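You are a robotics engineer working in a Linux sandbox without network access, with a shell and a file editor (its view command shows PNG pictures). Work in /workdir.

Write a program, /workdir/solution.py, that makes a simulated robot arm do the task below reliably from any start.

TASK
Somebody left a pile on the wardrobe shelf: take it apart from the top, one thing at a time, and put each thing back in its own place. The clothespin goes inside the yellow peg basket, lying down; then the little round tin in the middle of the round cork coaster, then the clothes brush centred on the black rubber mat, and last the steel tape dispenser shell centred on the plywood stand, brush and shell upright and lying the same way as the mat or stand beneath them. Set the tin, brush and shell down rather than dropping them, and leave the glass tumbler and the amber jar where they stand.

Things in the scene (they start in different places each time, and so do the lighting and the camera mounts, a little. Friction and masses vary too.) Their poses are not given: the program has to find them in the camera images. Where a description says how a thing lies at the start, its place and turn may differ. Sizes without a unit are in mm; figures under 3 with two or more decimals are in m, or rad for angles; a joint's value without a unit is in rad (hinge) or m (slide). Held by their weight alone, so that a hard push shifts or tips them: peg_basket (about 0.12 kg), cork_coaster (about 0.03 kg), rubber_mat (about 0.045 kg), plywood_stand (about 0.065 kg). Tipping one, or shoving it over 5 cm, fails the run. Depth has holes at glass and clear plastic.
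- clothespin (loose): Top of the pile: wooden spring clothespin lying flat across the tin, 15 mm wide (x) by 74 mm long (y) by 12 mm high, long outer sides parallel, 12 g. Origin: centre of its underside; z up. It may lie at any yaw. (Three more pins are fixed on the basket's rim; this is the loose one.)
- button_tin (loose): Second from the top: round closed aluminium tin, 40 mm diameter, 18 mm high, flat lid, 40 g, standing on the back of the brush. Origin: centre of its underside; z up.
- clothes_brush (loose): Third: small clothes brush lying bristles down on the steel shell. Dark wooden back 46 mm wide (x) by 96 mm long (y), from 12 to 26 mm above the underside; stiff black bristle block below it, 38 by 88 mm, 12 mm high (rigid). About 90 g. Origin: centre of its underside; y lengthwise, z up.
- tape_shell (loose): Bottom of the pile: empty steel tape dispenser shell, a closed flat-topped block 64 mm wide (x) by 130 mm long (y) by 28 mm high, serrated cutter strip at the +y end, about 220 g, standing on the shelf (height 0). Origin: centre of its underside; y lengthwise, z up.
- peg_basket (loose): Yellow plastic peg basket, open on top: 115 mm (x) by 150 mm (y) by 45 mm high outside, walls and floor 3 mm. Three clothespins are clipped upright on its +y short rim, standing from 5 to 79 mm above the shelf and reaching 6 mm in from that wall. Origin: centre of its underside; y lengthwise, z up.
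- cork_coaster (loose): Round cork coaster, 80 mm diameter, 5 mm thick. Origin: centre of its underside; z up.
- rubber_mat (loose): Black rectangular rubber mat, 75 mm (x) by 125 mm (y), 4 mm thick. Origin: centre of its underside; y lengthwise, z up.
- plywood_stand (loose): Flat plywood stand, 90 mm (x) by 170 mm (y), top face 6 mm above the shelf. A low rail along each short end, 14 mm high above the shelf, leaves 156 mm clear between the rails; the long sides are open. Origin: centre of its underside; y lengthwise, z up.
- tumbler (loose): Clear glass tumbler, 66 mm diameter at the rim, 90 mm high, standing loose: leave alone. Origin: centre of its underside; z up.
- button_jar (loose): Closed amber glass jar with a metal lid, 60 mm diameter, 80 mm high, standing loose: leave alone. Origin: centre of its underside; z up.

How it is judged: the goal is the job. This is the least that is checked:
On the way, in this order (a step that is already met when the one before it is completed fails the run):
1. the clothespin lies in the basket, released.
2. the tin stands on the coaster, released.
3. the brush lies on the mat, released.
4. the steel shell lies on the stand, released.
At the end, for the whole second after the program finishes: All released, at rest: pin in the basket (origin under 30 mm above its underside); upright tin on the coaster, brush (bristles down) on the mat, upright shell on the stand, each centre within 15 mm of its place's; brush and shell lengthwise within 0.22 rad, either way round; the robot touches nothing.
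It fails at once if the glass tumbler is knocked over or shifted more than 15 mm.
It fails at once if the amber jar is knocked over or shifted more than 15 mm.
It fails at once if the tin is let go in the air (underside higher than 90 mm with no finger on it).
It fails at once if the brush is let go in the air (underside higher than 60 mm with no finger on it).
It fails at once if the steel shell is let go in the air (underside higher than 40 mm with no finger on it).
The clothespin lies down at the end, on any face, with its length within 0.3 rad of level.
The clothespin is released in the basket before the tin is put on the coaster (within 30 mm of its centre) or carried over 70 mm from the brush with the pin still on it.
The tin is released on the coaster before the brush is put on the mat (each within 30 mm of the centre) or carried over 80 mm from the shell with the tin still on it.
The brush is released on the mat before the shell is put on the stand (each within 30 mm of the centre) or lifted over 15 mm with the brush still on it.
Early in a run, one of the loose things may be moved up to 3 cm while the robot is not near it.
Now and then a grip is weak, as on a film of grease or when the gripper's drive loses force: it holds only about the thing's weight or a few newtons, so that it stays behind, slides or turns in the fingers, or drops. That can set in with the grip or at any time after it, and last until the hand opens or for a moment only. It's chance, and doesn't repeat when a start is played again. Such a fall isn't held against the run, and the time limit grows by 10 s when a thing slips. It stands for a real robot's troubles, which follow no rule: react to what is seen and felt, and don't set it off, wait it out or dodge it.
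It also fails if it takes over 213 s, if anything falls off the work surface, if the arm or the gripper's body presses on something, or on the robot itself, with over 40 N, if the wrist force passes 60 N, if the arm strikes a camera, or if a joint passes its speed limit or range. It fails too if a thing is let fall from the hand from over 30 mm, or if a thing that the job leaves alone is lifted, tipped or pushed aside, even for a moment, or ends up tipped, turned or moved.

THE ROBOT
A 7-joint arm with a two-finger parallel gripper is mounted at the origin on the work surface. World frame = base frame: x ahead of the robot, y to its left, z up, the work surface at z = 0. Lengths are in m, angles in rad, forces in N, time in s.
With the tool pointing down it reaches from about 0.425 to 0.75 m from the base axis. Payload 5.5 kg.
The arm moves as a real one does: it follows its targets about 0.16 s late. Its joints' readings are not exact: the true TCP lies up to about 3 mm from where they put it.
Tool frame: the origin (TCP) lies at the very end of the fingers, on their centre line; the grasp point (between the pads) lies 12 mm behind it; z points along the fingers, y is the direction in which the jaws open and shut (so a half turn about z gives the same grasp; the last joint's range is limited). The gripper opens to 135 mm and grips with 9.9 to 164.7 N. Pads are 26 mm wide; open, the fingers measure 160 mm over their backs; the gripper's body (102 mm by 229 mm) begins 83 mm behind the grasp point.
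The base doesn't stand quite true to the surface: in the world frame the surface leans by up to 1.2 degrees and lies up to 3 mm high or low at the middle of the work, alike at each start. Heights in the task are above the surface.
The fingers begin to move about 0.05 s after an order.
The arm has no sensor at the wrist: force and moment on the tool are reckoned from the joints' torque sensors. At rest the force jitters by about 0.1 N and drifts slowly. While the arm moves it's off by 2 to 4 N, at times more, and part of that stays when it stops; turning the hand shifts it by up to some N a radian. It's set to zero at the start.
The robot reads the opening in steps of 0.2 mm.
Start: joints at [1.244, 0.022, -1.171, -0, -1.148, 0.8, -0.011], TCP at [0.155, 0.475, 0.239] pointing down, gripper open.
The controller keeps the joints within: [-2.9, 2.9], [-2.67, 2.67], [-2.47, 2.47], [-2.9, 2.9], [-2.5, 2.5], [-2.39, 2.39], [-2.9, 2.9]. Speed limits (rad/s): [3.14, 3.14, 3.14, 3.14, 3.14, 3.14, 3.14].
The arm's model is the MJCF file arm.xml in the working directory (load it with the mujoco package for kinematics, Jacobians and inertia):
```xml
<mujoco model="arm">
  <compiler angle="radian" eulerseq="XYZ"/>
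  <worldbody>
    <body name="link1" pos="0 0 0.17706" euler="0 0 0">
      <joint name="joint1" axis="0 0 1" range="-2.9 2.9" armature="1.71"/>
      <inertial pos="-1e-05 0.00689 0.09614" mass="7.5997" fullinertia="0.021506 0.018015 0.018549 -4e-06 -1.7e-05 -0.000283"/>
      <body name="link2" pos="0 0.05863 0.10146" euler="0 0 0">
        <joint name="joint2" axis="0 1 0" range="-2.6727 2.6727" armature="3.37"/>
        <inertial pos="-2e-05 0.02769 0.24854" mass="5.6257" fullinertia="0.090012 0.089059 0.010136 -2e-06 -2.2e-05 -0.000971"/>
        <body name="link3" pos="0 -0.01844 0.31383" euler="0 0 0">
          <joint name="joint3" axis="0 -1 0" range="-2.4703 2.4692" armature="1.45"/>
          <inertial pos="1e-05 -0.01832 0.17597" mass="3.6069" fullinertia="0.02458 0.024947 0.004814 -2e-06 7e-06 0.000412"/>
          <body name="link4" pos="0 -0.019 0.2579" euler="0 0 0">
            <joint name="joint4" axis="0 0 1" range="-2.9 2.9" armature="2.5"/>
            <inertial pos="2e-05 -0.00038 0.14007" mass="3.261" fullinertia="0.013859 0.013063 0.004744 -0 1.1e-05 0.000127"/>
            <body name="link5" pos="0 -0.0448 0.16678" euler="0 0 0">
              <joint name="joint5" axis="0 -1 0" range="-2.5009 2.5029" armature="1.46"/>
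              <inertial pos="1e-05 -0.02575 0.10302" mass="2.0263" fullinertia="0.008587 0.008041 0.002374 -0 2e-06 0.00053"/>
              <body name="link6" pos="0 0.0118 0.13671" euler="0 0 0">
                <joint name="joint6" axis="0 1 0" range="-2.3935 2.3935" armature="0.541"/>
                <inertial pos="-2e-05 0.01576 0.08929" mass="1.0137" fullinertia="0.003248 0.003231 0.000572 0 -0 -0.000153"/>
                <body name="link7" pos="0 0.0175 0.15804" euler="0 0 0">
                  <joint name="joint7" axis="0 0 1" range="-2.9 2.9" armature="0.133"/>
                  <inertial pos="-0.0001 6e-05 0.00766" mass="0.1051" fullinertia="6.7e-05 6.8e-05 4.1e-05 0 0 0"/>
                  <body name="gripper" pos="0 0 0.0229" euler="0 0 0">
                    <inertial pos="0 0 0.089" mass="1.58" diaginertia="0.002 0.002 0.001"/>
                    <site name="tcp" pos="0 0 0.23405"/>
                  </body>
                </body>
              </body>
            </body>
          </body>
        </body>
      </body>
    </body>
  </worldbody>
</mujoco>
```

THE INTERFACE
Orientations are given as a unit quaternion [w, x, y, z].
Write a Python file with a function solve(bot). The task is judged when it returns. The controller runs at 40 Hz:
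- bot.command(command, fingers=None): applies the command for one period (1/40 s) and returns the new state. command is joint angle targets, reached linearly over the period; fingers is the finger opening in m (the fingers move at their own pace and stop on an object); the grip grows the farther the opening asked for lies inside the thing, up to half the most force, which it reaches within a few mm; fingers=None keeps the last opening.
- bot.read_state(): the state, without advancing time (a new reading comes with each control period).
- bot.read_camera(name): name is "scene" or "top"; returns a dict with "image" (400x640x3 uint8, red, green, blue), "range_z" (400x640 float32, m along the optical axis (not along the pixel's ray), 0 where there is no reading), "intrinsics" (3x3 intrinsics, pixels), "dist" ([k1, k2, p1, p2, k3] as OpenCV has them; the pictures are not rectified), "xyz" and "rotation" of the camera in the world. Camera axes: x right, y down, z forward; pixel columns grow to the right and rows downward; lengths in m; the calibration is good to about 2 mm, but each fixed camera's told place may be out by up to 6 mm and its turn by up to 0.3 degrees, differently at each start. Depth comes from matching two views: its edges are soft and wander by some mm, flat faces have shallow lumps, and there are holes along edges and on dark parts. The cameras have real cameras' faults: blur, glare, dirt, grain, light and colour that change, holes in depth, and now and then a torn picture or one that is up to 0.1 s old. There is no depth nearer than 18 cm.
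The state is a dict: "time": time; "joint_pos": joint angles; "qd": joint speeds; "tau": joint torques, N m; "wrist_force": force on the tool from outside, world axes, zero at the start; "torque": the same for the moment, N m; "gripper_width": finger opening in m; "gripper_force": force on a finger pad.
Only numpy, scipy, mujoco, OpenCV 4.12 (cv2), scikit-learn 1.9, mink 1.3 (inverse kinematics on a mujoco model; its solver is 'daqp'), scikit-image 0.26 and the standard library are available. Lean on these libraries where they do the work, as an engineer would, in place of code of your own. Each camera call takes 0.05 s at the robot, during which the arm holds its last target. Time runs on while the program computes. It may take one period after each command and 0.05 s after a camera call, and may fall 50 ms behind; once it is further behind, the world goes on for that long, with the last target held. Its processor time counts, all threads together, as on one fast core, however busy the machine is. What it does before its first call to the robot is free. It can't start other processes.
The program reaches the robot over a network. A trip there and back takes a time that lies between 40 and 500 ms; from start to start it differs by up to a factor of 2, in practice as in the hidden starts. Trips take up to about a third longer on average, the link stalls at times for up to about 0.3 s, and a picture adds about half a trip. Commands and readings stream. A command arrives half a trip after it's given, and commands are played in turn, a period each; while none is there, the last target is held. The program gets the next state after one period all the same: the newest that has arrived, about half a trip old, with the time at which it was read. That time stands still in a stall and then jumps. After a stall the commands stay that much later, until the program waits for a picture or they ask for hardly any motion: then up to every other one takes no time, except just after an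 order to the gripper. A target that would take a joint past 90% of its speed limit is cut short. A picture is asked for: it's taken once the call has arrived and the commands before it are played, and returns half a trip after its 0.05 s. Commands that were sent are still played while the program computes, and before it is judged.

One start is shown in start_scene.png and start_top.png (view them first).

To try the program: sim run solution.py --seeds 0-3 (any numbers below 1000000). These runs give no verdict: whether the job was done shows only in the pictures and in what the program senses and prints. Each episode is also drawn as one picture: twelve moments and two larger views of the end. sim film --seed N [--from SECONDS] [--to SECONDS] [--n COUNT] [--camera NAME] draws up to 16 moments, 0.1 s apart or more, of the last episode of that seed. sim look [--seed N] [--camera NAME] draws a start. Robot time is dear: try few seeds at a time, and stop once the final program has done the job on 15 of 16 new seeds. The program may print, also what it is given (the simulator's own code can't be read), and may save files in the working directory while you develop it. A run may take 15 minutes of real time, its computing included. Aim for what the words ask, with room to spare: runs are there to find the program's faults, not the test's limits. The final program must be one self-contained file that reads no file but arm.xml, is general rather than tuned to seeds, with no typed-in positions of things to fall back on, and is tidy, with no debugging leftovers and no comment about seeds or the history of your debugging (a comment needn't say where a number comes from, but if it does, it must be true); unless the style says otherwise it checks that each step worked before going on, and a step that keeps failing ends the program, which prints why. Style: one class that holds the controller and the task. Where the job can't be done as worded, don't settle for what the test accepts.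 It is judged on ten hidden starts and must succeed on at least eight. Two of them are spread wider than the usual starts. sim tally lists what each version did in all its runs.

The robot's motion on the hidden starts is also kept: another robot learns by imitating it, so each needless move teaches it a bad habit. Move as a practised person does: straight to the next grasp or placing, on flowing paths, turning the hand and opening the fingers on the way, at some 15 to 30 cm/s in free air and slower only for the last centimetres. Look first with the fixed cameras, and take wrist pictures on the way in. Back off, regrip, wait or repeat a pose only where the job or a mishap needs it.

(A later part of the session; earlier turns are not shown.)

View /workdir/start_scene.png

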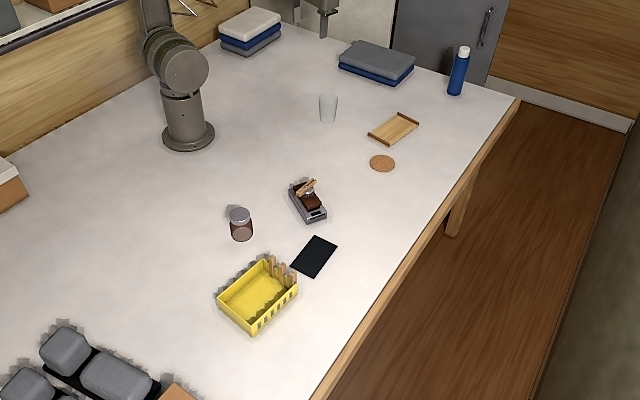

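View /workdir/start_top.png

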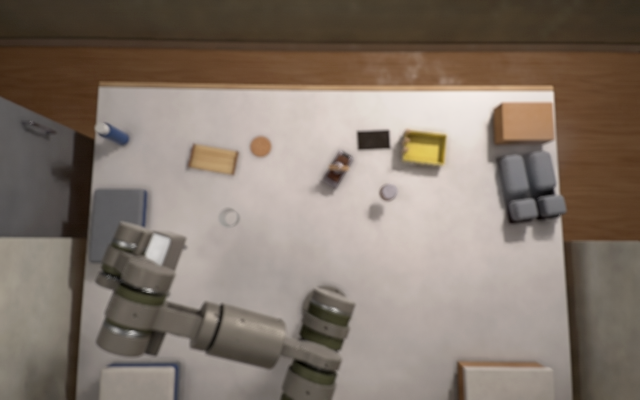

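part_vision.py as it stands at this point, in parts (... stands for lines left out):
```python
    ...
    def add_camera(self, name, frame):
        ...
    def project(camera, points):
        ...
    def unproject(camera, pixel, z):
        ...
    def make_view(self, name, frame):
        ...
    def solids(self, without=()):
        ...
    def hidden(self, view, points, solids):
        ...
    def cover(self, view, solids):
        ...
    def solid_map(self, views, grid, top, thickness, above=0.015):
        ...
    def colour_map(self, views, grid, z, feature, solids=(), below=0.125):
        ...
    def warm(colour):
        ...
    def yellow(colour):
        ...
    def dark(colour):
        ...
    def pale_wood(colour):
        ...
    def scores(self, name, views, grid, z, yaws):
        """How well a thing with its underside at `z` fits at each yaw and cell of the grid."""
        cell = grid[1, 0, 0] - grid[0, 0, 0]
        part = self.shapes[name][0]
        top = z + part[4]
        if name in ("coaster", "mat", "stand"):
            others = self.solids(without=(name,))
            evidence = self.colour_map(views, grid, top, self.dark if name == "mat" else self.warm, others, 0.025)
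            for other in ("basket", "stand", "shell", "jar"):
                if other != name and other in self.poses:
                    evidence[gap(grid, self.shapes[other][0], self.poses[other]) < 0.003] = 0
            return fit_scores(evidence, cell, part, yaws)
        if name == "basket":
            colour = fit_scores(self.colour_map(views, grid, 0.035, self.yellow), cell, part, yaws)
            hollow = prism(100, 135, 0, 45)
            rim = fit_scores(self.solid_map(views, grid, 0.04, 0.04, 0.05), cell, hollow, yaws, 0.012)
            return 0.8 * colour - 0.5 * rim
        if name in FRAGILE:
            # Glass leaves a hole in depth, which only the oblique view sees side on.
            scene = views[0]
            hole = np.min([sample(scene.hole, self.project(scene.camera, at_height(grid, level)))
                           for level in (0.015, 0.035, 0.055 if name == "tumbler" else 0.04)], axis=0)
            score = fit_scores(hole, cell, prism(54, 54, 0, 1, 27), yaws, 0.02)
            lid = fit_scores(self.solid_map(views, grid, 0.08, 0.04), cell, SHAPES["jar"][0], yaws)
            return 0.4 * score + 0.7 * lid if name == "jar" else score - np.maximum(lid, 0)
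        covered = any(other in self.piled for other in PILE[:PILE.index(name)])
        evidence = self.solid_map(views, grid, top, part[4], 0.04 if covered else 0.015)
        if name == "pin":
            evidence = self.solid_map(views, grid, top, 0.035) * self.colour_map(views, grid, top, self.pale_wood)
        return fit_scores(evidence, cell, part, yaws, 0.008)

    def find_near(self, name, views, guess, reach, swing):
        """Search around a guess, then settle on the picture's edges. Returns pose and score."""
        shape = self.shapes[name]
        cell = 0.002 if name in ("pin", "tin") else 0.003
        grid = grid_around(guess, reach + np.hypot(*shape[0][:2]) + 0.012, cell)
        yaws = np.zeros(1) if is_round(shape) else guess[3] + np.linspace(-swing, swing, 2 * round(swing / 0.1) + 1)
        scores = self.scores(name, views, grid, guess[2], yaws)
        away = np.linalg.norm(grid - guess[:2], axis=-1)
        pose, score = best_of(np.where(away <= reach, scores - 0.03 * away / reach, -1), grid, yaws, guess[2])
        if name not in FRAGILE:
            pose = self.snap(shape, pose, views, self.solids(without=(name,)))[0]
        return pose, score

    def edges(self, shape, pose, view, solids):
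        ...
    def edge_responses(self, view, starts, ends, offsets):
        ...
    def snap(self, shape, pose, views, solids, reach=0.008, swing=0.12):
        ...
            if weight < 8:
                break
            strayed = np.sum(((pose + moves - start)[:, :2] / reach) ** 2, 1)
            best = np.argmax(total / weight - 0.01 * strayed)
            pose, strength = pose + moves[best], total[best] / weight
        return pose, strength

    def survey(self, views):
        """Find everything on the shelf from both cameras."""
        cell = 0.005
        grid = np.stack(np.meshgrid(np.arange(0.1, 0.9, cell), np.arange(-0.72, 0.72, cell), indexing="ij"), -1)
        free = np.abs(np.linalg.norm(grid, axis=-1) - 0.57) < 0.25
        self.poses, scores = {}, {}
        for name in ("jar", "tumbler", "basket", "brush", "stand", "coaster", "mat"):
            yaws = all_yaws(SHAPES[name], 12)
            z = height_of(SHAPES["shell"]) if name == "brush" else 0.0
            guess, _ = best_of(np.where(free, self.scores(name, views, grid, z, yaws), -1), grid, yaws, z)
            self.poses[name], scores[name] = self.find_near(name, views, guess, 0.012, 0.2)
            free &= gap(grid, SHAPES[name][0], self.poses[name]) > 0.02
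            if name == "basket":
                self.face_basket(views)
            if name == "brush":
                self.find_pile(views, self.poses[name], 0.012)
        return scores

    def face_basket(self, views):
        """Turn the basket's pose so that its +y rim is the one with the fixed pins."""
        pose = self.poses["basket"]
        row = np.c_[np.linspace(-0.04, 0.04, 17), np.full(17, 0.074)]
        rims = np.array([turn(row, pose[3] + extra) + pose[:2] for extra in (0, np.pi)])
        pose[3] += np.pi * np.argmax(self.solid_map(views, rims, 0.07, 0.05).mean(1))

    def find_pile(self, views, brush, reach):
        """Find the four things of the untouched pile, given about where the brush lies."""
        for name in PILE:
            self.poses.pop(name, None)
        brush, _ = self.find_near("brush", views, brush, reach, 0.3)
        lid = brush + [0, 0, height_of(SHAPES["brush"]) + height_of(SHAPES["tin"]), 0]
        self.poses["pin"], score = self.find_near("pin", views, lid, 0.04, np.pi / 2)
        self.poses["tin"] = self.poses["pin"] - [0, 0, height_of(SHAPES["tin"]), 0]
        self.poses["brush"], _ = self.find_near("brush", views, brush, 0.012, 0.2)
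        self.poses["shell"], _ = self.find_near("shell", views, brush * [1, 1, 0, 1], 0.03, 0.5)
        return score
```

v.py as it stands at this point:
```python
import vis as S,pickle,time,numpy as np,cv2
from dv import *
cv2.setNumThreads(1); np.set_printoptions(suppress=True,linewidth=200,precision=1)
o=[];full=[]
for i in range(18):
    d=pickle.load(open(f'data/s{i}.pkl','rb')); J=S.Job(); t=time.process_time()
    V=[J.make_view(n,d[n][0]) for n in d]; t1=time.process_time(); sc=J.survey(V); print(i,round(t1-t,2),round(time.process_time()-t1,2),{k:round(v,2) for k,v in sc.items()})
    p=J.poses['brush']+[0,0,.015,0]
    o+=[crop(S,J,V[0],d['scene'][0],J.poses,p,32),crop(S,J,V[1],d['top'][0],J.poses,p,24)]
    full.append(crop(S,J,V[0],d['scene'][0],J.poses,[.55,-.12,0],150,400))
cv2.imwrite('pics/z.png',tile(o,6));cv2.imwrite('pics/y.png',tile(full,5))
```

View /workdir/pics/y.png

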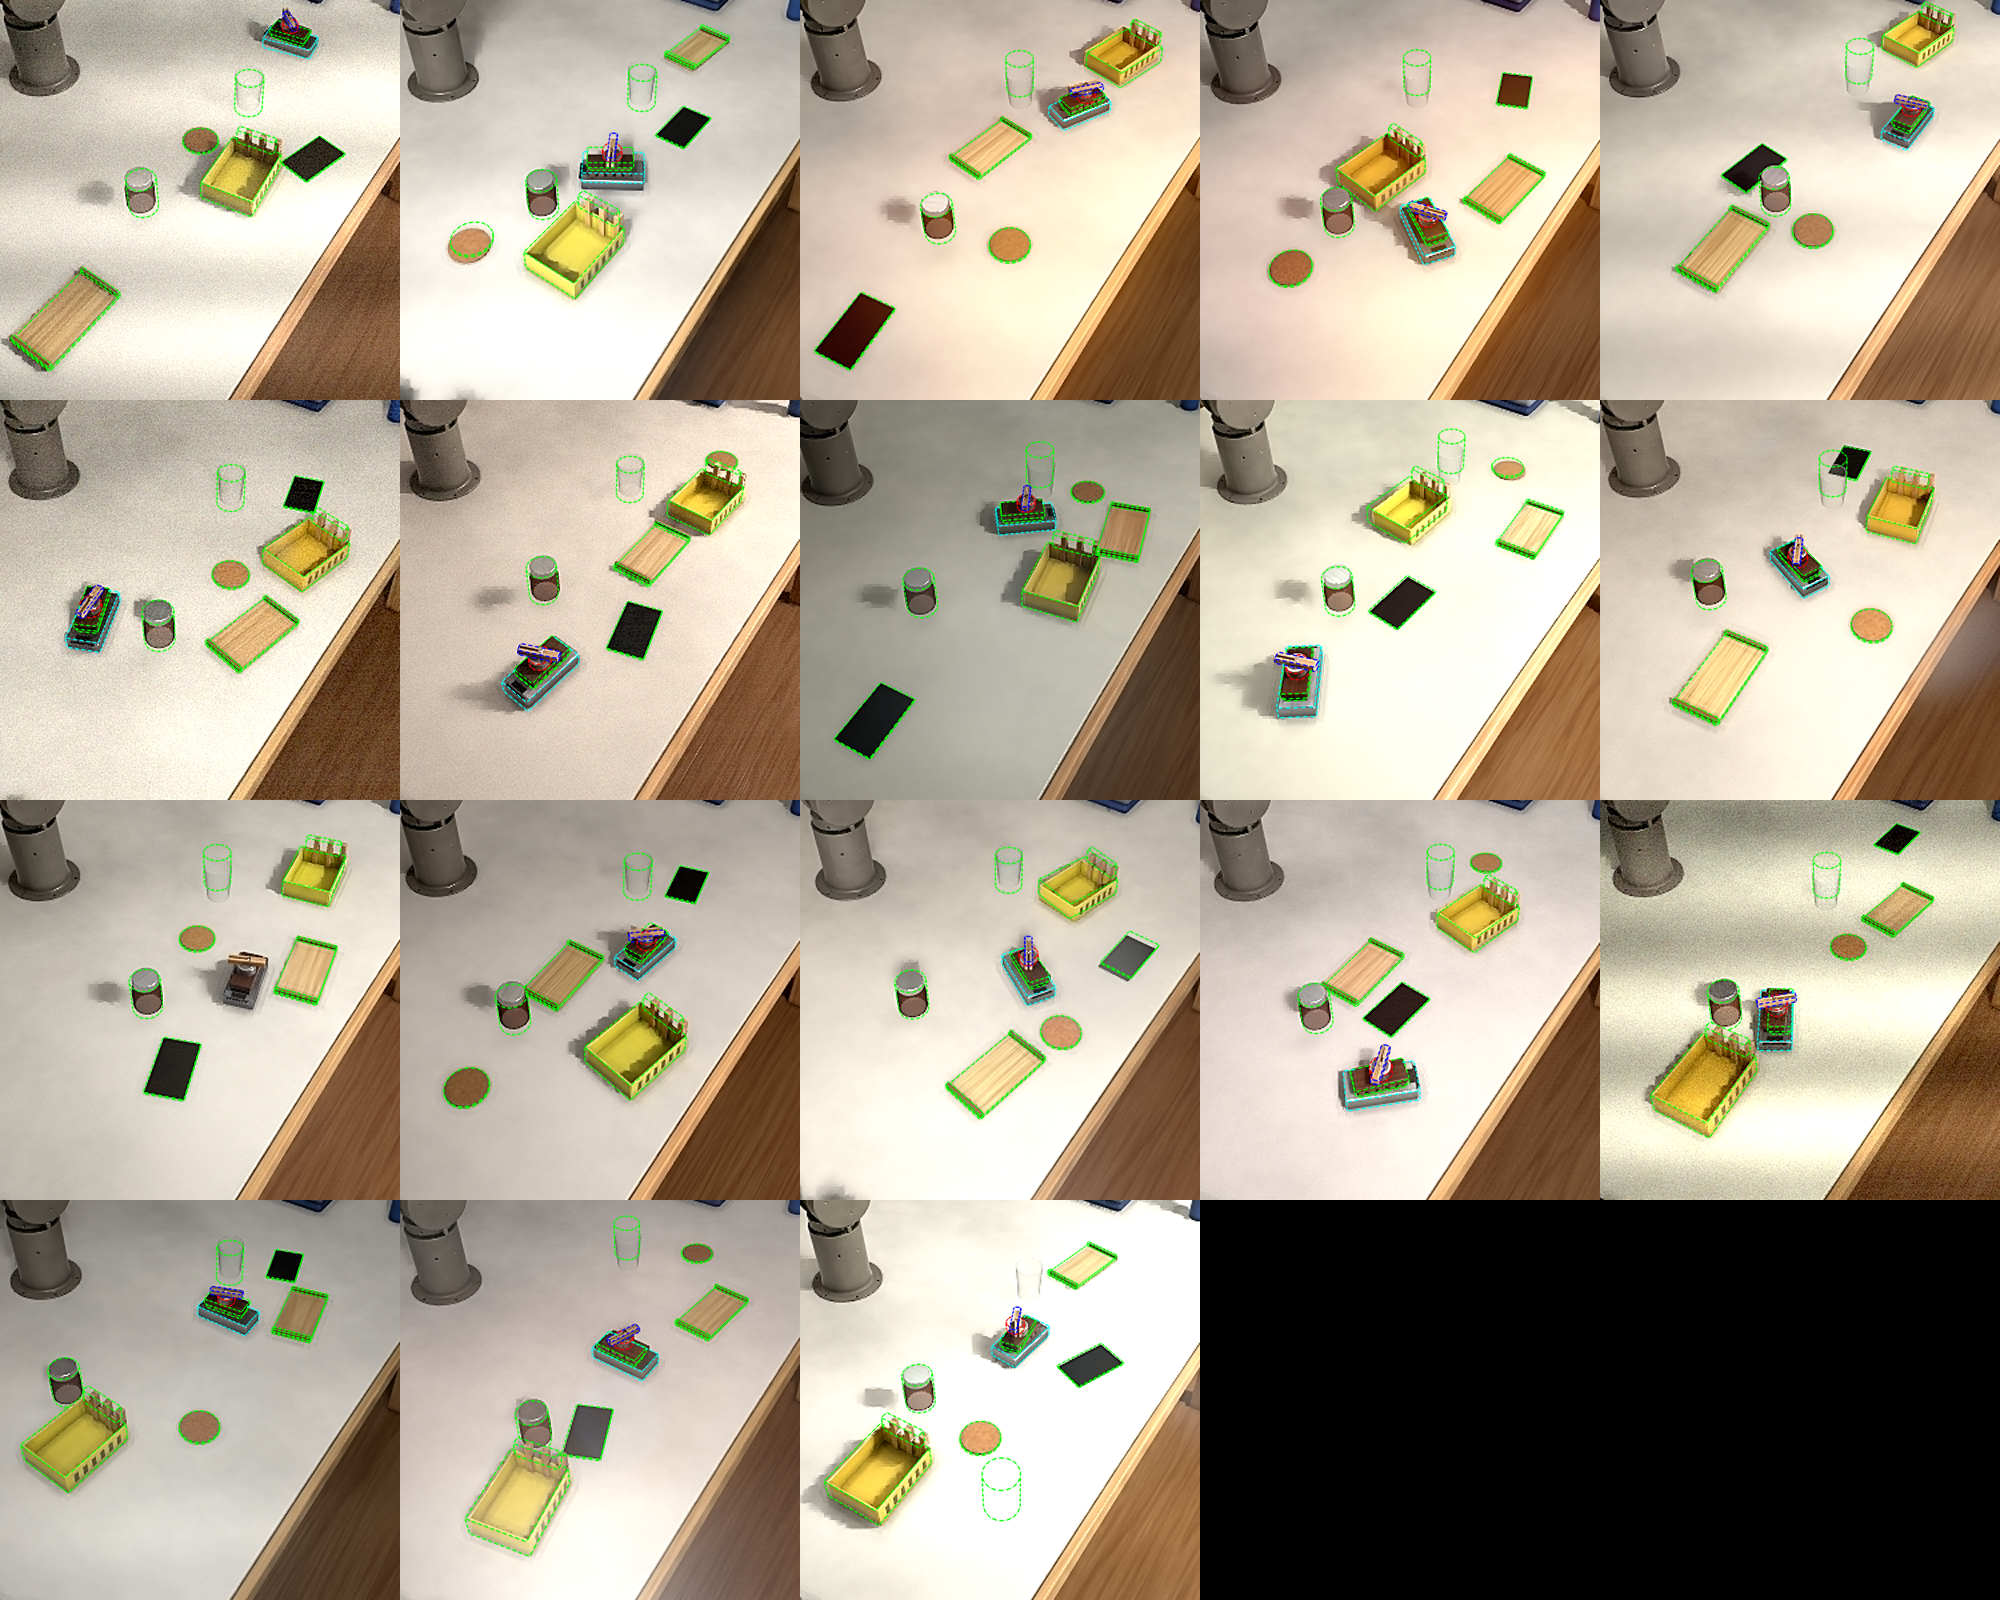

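```bash
cd /workdir; python - <<'E'
s=open('part_vision.py').read()
a=s.index("        if name in FRAGILE:\n            # Glass"); b=s.index("        covered = any")
s=s[:a]+'''        if name == "jar":
            lid = fit_scores(self.solid_map(views, grid, top, 0.04), cell, part, yaws)
            return 0.7 * lid + 0.4 * self.glass_scores(views[0], grid, 0.055)
        if name == "tumbler":
            rims = [fit_scores(sample(view.hole, self.project(view.camera, at_height(grid, top / 2))),
                               cell, prism(74, 74, 0, 1, 37), yaws) for view in views[1:]]
            return self.glass_scores(views[0], grid, top)[None] + 0.5 * sum(rims)
'''+s[b:]
s=s.replace('''    def find_near(''','''    def glass_scores(self, view, grid, top):
        """Glass leaves a hole in depth: how well the holes match a glass on each cell."""
        hole = cv2.blur(view.hole, (5, 5))
        foot, head = (self.project(view.camera, at_height(grid, z)) for z in (0.0, top))
        toward = view.camera.place[:2] - grid
        toward /= np.linalg.norm(toward, axis=-1, keepdims=True)
        near, side = (self.project(view.camera, at_height(grid + 0.03 * way, 0.0)) - foot
                      for way in (toward, turn(toward, np.pi / 2)))
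        middle = (foot + head) / 2
        inside = [foot + 0.6 * near, head - 0.8 * near, middle + 0.7 * side, middle - 0.7 * side]
        outside = [foot + 1.3 * near, head - 1.6 * near, middle + 1.4 * side, middle - 1.4 * side]
        return np.mean([sample(hole, a) - sample(hole, b) for a, b in zip(inside, outside)], axis=0)

    def find_near(''')
a=s.index("    def survey("); b=s.index("    def face_basket")
s=s[:a]+'''    def survey(self, views):
        """Find everything on the shelf from both cameras. Returns how well each thing fitted."""
        cell = 0.006
        grid = np.stack(np.meshgrid(np.arange(0.1, 0.88, cell), np.arange(-0.7, 0.7, cell), indexing="ij"), -1)
        bulky = cv2.morphologyEx((self.solid_map(views, grid, 0.04, 0.04, 0.3) > 0.6).astype(np.uint8),
                                 cv2.MORPH_OPEN, np.ones((19, 19)))
        free = (np.abs(np.linalg.norm(grid, axis=-1) - 0.57) < 0.24) & (cv2.dilate(bulky, np.ones((9, 9))) == 0)
        self.poses = {}
        for name in ("jar", "basket", "shell", "tumbler", "stand", "coaster", "mat"):
            yaws = all_yaws(SHAPES[name], 12)
            scores = self.scores(name, views, grid, 0.0, yaws)
            if name == "shell":
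                scores = scores + self.scores("brush", views, grid, height_of(SHAPES["shell"]), yaws)
            self.poses[name], _ = best_of(np.where(free, scores, -1), grid, yaws, 0.0)
            free &= gap(grid, SHAPES[name][0], self.poses[name]) > 0.02
        self.face_basket(views)

        self.ties = []
        for name in PLACE.values():
            z = SHAPES[name][0][4]
            poses = [self.find_near(name, [view], self.poses[name], 0.018, 0.1)[0] for view in views]
            self.ties.append((z, [self.project(view.camera, np.r_[pose[:2], z]) for view, pose in zip(views, poses)]))
            self.poses[name] = poses[0]
        self.calibrate()

        fits = {}
        for name in FRAGILE:
            self.poses[name], fits[name] = self.find_near(name, views, self.poses[name], 0.015, 0)
        fits["pin"] = self.find_pile(views, self.poses["shell"], 0.03)
        for name in PLACE.values():
            self.poses[name], fits[name] = self.snap(SHAPES[name], self.poses[name], views, self.solids((name,)), 0.004, 0.04)
        return fits

    def sight_hand(self, view):
        """Note where the hand shows in the scene picture; it ties that camera to the arm."""
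        shape = [HAND_BODY] + fingers(self.opening_seen)
        centre = self.hand_seen[:3] + [0, 0, 0.12]
        parts = [self.edges(shape, self.hand_seen, view, self.solids(("hand",)))]
        starts, ends = parts[0]
        offsets = np.arange(-10, 10.01, 0.25)
        response, normal, length = self.edge_responses(view, starts, ends, offsets)
        shifts = grid_around((0, 0), 7, 0.25).reshape(-1, 2)
        columns = (normal @ shifts.T - offsets[0]) / 0.25
        rows = np.broadcast_to(np.arange(len(normal))[:, None], columns.shape)
        score = length @ sample(response, np.dstack([columns, rows]), 0.1) / length.sum()
        best = np.argmax(score)
        self.sightings.append((centre, self.project(view.camera, centre) + shifts[best]))
        return score[best], shifts[best]

    def calibrate(self):
        """Correct both cameras' told poses so that they agree with each other, the shelf and the hand."""
        cameras = [self.cameras["scene"], self.cameras["top"]]
        scene = cameras[0]
        marks = {name: (pose[2] + self.shapes[name][0][4]) for name, pose in self.poses.items()}
        pixels = {name: self.project(scene, np.r_[self.poses[name][:2], z]) for name, z in marks.items()}
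        spots = np.array([[0.3, 0.0], [0.7, 0.45], [0.7, -0.45]])

        def misfit(values):
            errors = []
            for camera, value in zip(cameras, values.reshape(2, 6)):
                tilt = Rotation.from_rotvec(0.0025 * value[:3]).as_matrix()
                camera.turn, camera.place = tilt @ camera.told_turn, camera.told_place + 0.0035 * value[3:]
                shelf = np.c_[spots, spots @ camera.lean[:2] + camera.lean[2]]
                level = ((shelf - camera.told_place) @ tilt.T + camera.place)[:, 2]
                errors += [(level - level.mean()) / 0.0015, [level.mean() / 0.004]]
            for z, seen in self.ties:
                apart = np.subtract(*(self.unproject(camera, pixel, z) for camera, pixel in zip(cameras, seen)))
                errors.append(apart / 0.0012)
            errors += [(self.project(scene, point) - pixel) / 0.5 for point, pixel in self.sightings]
            errors = np.concatenate(errors)
            return np.r_[values, errors / (1 + errors ** 2 / 6) ** 0.25]

        result = least_squares(misfit, self.correction, ftol=1e-3, max_nfev=12)
        self.correction = result.x
        self.dbg = misfit(result.x)
        for name, z in marks.items():
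            self.poses[name][:2] = self.unproject(scene, pixels[name], z)

'''+s[b:]
s=s.replace('''    def find_pile(self, views, brush, reach):
        """Find the four things of the untouched pile, given about where the brush lies."""''','''    def find_pile(self, views, near, reach):
        """Find the four things of the untouched pile around a rough pose."""''')
s=s.replace('''        brush, _ = self.find_near("brush", views, brush, reach, 0.3)''','''        brush, _ = self.find_near("brush", views, np.r_[near[:2], height_of(SHAPES["shell"]), near[3]], reach, 0.4)''')
open('part_vision.py','w').write(s)
E
echo "        self.correction=np.zeros(12); self.sightings=[]" >> part_stub.py
cat part_head.py part_stub.py part_vision.py > vis.py
sed -i 's/for k,v in sc.items()})/for k,v in sc.items()}); print(J.dbg[:12],J.dbg[12:20],J.dbg[20:])/; s/round(v,2)/round(float(v),2)/' v.py
OPENBLAS_NUM_THREADS=1 python v.py
```

View /workdir/pics/y.png

View /workdir/pics/z.png

```text
0 0.17 0.98 {'tumbler': 1.1, 'jar': 0.78, 'pin': 0.18, 'basket': 0.38, 'coaster': 0.47, 'mat': 0.66, 'stand': 0.39}
[-1.3 -0.7 -1.3  0.1  0.3 -0.7 -0.6  0.2  1.1 -0.1 -0.3 -0.4] [ 0.6 -0.1 -0.5  0.4  0.2 -0.2  0.1  0.7] [-0.7  0.5  0.1  1.1 -0.9 -0.7  2.1 -1. ]
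1 0.13 1.02 {'tumbler': 0.97, 'jar': 0.74, 'pin': 0.34, 'basket': 0.35, 'coaster': 0.44, 'mat': 0.67, 'stand': 0.39}
[-0.7  0.2  0.2 -0.9  1.2  0.3 -1.5 -0.7 -0.3  0.9 -1.2  1. ] [ 0.2  0.3 -0.5 -0.9 -0.6  0.3  0.3  0.1] [ 2.7  0.6 -0.6 -1.3 -3.3 -2.1  1.   4. ]
2 0.11 0.99 {'tumbler': 1.1, 'jar': 0.69, 'pin': 0.39, 'basket': 0.38, 'coaster': 0.47, 'mat': 0.69, 'stand': 0.41}
[-0.9 -0.5 -0.   0.7 -0.1  0.4 -0.   0.8 -0.3 -0.7  0.1 -0.5] [-0.   0.8 -0.8 -0.9  0.   0.2 -0.2  0.3] [-0.7  0.   1.5 -1.2 -1.4  0.9  0.4  0.2]
3 0.14 1.01 {'tumbler': 1.11, 'jar': 0.69, 'pin': 0.42, 'basket': 0.37, 'coaster': 0.51, 'mat': 0.63, 'stand': 0.43}
[ 0.6  0.2 -0.8 -0.  -0.2  0.4  0.9 -0.1  0.9  0.   0.2 -0.6] [ 0.1  0.1 -0.2  0.1 -0.  -0.6  0.6  0.2] [-1.3 -0.3  0.4  0.4 -0.8 -1.6  2.7  1.6]
4 0.13 0.93 {'tumbler': 1.11, 'jar': 0.74, 'pin': 0.28, 'basket': 0.38, 'coaster': 0.47, 'mat': 0.66, 'stand': 0.41}
[-0.8 -0.8 -1.8 -0.3  0.3 -0.9 -0.2 -0.9  1.9  0.3 -0.3  0.6] [ 0.5 -0.6  0.1  0.8  0.3 -0.6  0.3 -0.3] [-2.  -0.3  1.6 -0.3 -1.1  2.1  1.4 -0.9]
5 0.12 0.96 {'tumbler': 1.1, 'jar': 0.71, 'pin': 0.33, 'basket': 0.37, 'coaster': 0.44, 'mat': 0.67, 'stand': 0.41}
[ 0.3 -0.1 -1.4 -0.2  0.4 -0.1 -0.6 -0.4  1.3  0.2 -0.4  0.7] [ 0.5 -0.5  0.   0.3 -0.1 -0.2  0.3 -0.7] [-0.4  1.6  0.7  0.2 -2.1 -0.9  1.3 -0.7]
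6 0.13 0.98 {'tumbler': 1.13, 'jar': 0.74, 'pin': 0.37, 'basket': 0.4, 'coaster': 0.45, 'mat': 0.7, 'stand': 0.4}
[-0.   0.3  0.4  0.1 -0.1  0.1  0.7  0.2 -0.4 -0.1  0.1  0. ] [-0.   0.3 -0.3  0.2 -0.1 -0.3  0.4 -0.4] [-1.1  0.8  0.7 -0.2 -1.2  0.8  4.5 -1.8]
7 0.12 1.01 {'tumbler': 1.08, 'jar': 0.76, 'pin': 0.42, 'basket': 0.4, 'coaster': 0.5, 'mat': 0.7, 'stand': 0.44}
[ 0.1 -0.7  1.6  0.2 -0.1  0.2  0.4  0.5 -1.7 -0.2  0.1  0.2] [ 0.4  0.5 -0.9 -0.  -0.7  0.5  0.2 -0.5] [ 0.1 -0.5 -0.3  0.1 -1.7  0.7  2.3 -0.3]
8 0.17 1.03 {'tumbler': 1.02, 'jar': 0.73, 'pin': 0.32, 'basket': 0.39, 'coaster': 0.43, 'mat': 0.7, 'stand': 0.44}
[ 1.6  1.   0.6 -0.1 -0.6  1.1  0.1 -0.1 -0.2  0.1  0.6 -0.6] [ 0.   0.  -0.   0.4  0.2  0.3 -0.5 -0.5] [ 0.3 -0.2  1.7 -1.2 -0.3  0.9 -1.6  0.6]
9 0.12 1.13 {'tumbler': 1.14, 'jar': 0.73, 'pin': 0.34, 'basket': 0.35, 'coaster': 0.4, 'mat': 0.65, 'stand': 0.39}
[-1.2 -0.1 -1.6  0.2  0.1  0.  -0.4  0.6  1.4 -0.2 -0.1  0.2] [-0.2  0.4 -0.2 -0.3 -0.6  0.3  0.3 -0.2] [ 0.1  0.8 -0.5 -0.7 -1.1 -0.4  2.   0.3]
10 0.13 1.02 {'tumbler': 1.12, 'jar': 0.74, 'pin': 0.35, 'basket': 0.38, 'coaster': 0.46, 'mat': 0.7, 'stand': 0.42}
[-0.6  0.6  0.6 -0.2 -0.4  0.1 -0.8  0.  -0.2  0.2  0.4 -0.3] [-0.3  0.3  0.   0.1 -0.3  1.3 -1.   0. ] [-0.3  0.9  1.6 -0.4 -0.8  0.8 -0.1 -1.2]
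11 0.14 1.04 {'tumbler': 0.93, 'jar': 0.74, 'pin': 0.28, 'basket': 0.33, 'coaster': 0.46, 'mat': 0.66, 'stand': 0.37}
[ 0.6 -0.  -0.4 -0.2  0.2  0.5 -0.1 -0.3  0.4  0.2 -0.2 -0.1] [ 0.6 -0.1 -0.5 -0.5  0.3 -0.3  0.   0.2] [ 1.1  1.2 -0.3 -0.1 -0.  -0.3 -0.5 -0.8]
12 0.1 0.98 {'tumbler': 1.13, 'jar': 0.77, 'pin': 0.21, 'basket': 0.35, 'coaster': 0.41, 'mat': 0.59, 'stand': 0.38}
[ 0.5  0.7 -1.  -0.4  0.5  0.7 -1.4 -0.2  0.9  0.4 -0.5  1. ] [-0.6  0.   0.5 -0.4 -0.7  0.6  0.1 -1.1] [-0.1  0.5  0.1  0.4 -1.8 -0.6  2.4 -0.5]
13 0.13 0.98 {'tumbler': 1.13, 'jar': 0.72, 'pin': 0.33, 'basket': 0.35, 'coaster': 0.45, 'mat': 0.67, 'stand': 0.38}
[ 0.7  0.4 -0.2  0.5  0.1  0.7  0.   1.  -0.1 -0.5 -0.1 -0.7] [ 0.4  0.  -0.4 -0.2 -0.4  0.   0.4  0.2] [-1.4  0.9  1.  -0.6 -1.8  0.8  1.7 -1.3]
14 0.11 1.02 {'tumbler': 1.14, 'jar': 0.74, 'pin': 0.38, 'basket': 0.37, 'coaster': 0.46, 'mat': 0.66, 'stand': 0.44}
[-1.1 -0.1 -0.4 -0.2  0.5 -0.1 -0.4 -0.3  0.2  0.2 -0.5  0.3] [ 0.3  0.4 -0.7 -1.1 -0.1 -0.2  0.3  0.7] [-0.4 -0.8  0.2 -0.3 -1.3 -0.4  1.8  2. ]
15 0.11 1.06 {'tumbler': 1.09, 'jar': 0.79, 'pin': 0.32, 'basket': 0.35, 'coaster': 0.47, 'mat': 0.7, 'stand': 0.44}
[-0.7  0.1 -0.3 -0.2  0.8 -0.1 -0.9 -0.8 -0.1  0.2 -0.8  1. ] [ 0.4  0.6 -0.9 -1.2  0.3 -0.2 -0.1  0. ] [-1.  -1.6  0.4  0.4 -0.8 -0.8  1.7  2.4]
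16 0.15 1.04 {'tumbler': 1.09, 'jar': 0.75, 'pin': 0.33, 'basket': 0.3, 'coaster': 0.5, 'mat': 0.58, 'stand': 0.39}
[-0.4  0.3  0.8 -0.5 -0.2  0.4  1.  -0.4 -0.4  0.5  0.2 -0. ] [ 0.2  0.4 -0.7 -0.9 -0.4 -0.3  0.6  0.4] [ 0.4 -1.  -0.4 -0.2 -1.4  1.5  2.   0. ]
17 0.13 1.05 {'tumbler': 1.08, 'jar': 0.68, 'pin': 0.25, 'basket': 0.35, 'coaster': 0.47, 'mat': 0.65, 'stand': 0.43}
[-0.1  0.7 -0.  -0.8  0.7  0.3 -0.8 -0.9  0.1  0.8 -0.7  0.5] [-0.1  0.1  0.1  0.6 -0.1 -0.1  0.2 -0.3] [ 0.5 -0.1  0.6 -0.5 -2.5 -0.2  0.6  0.6]
```

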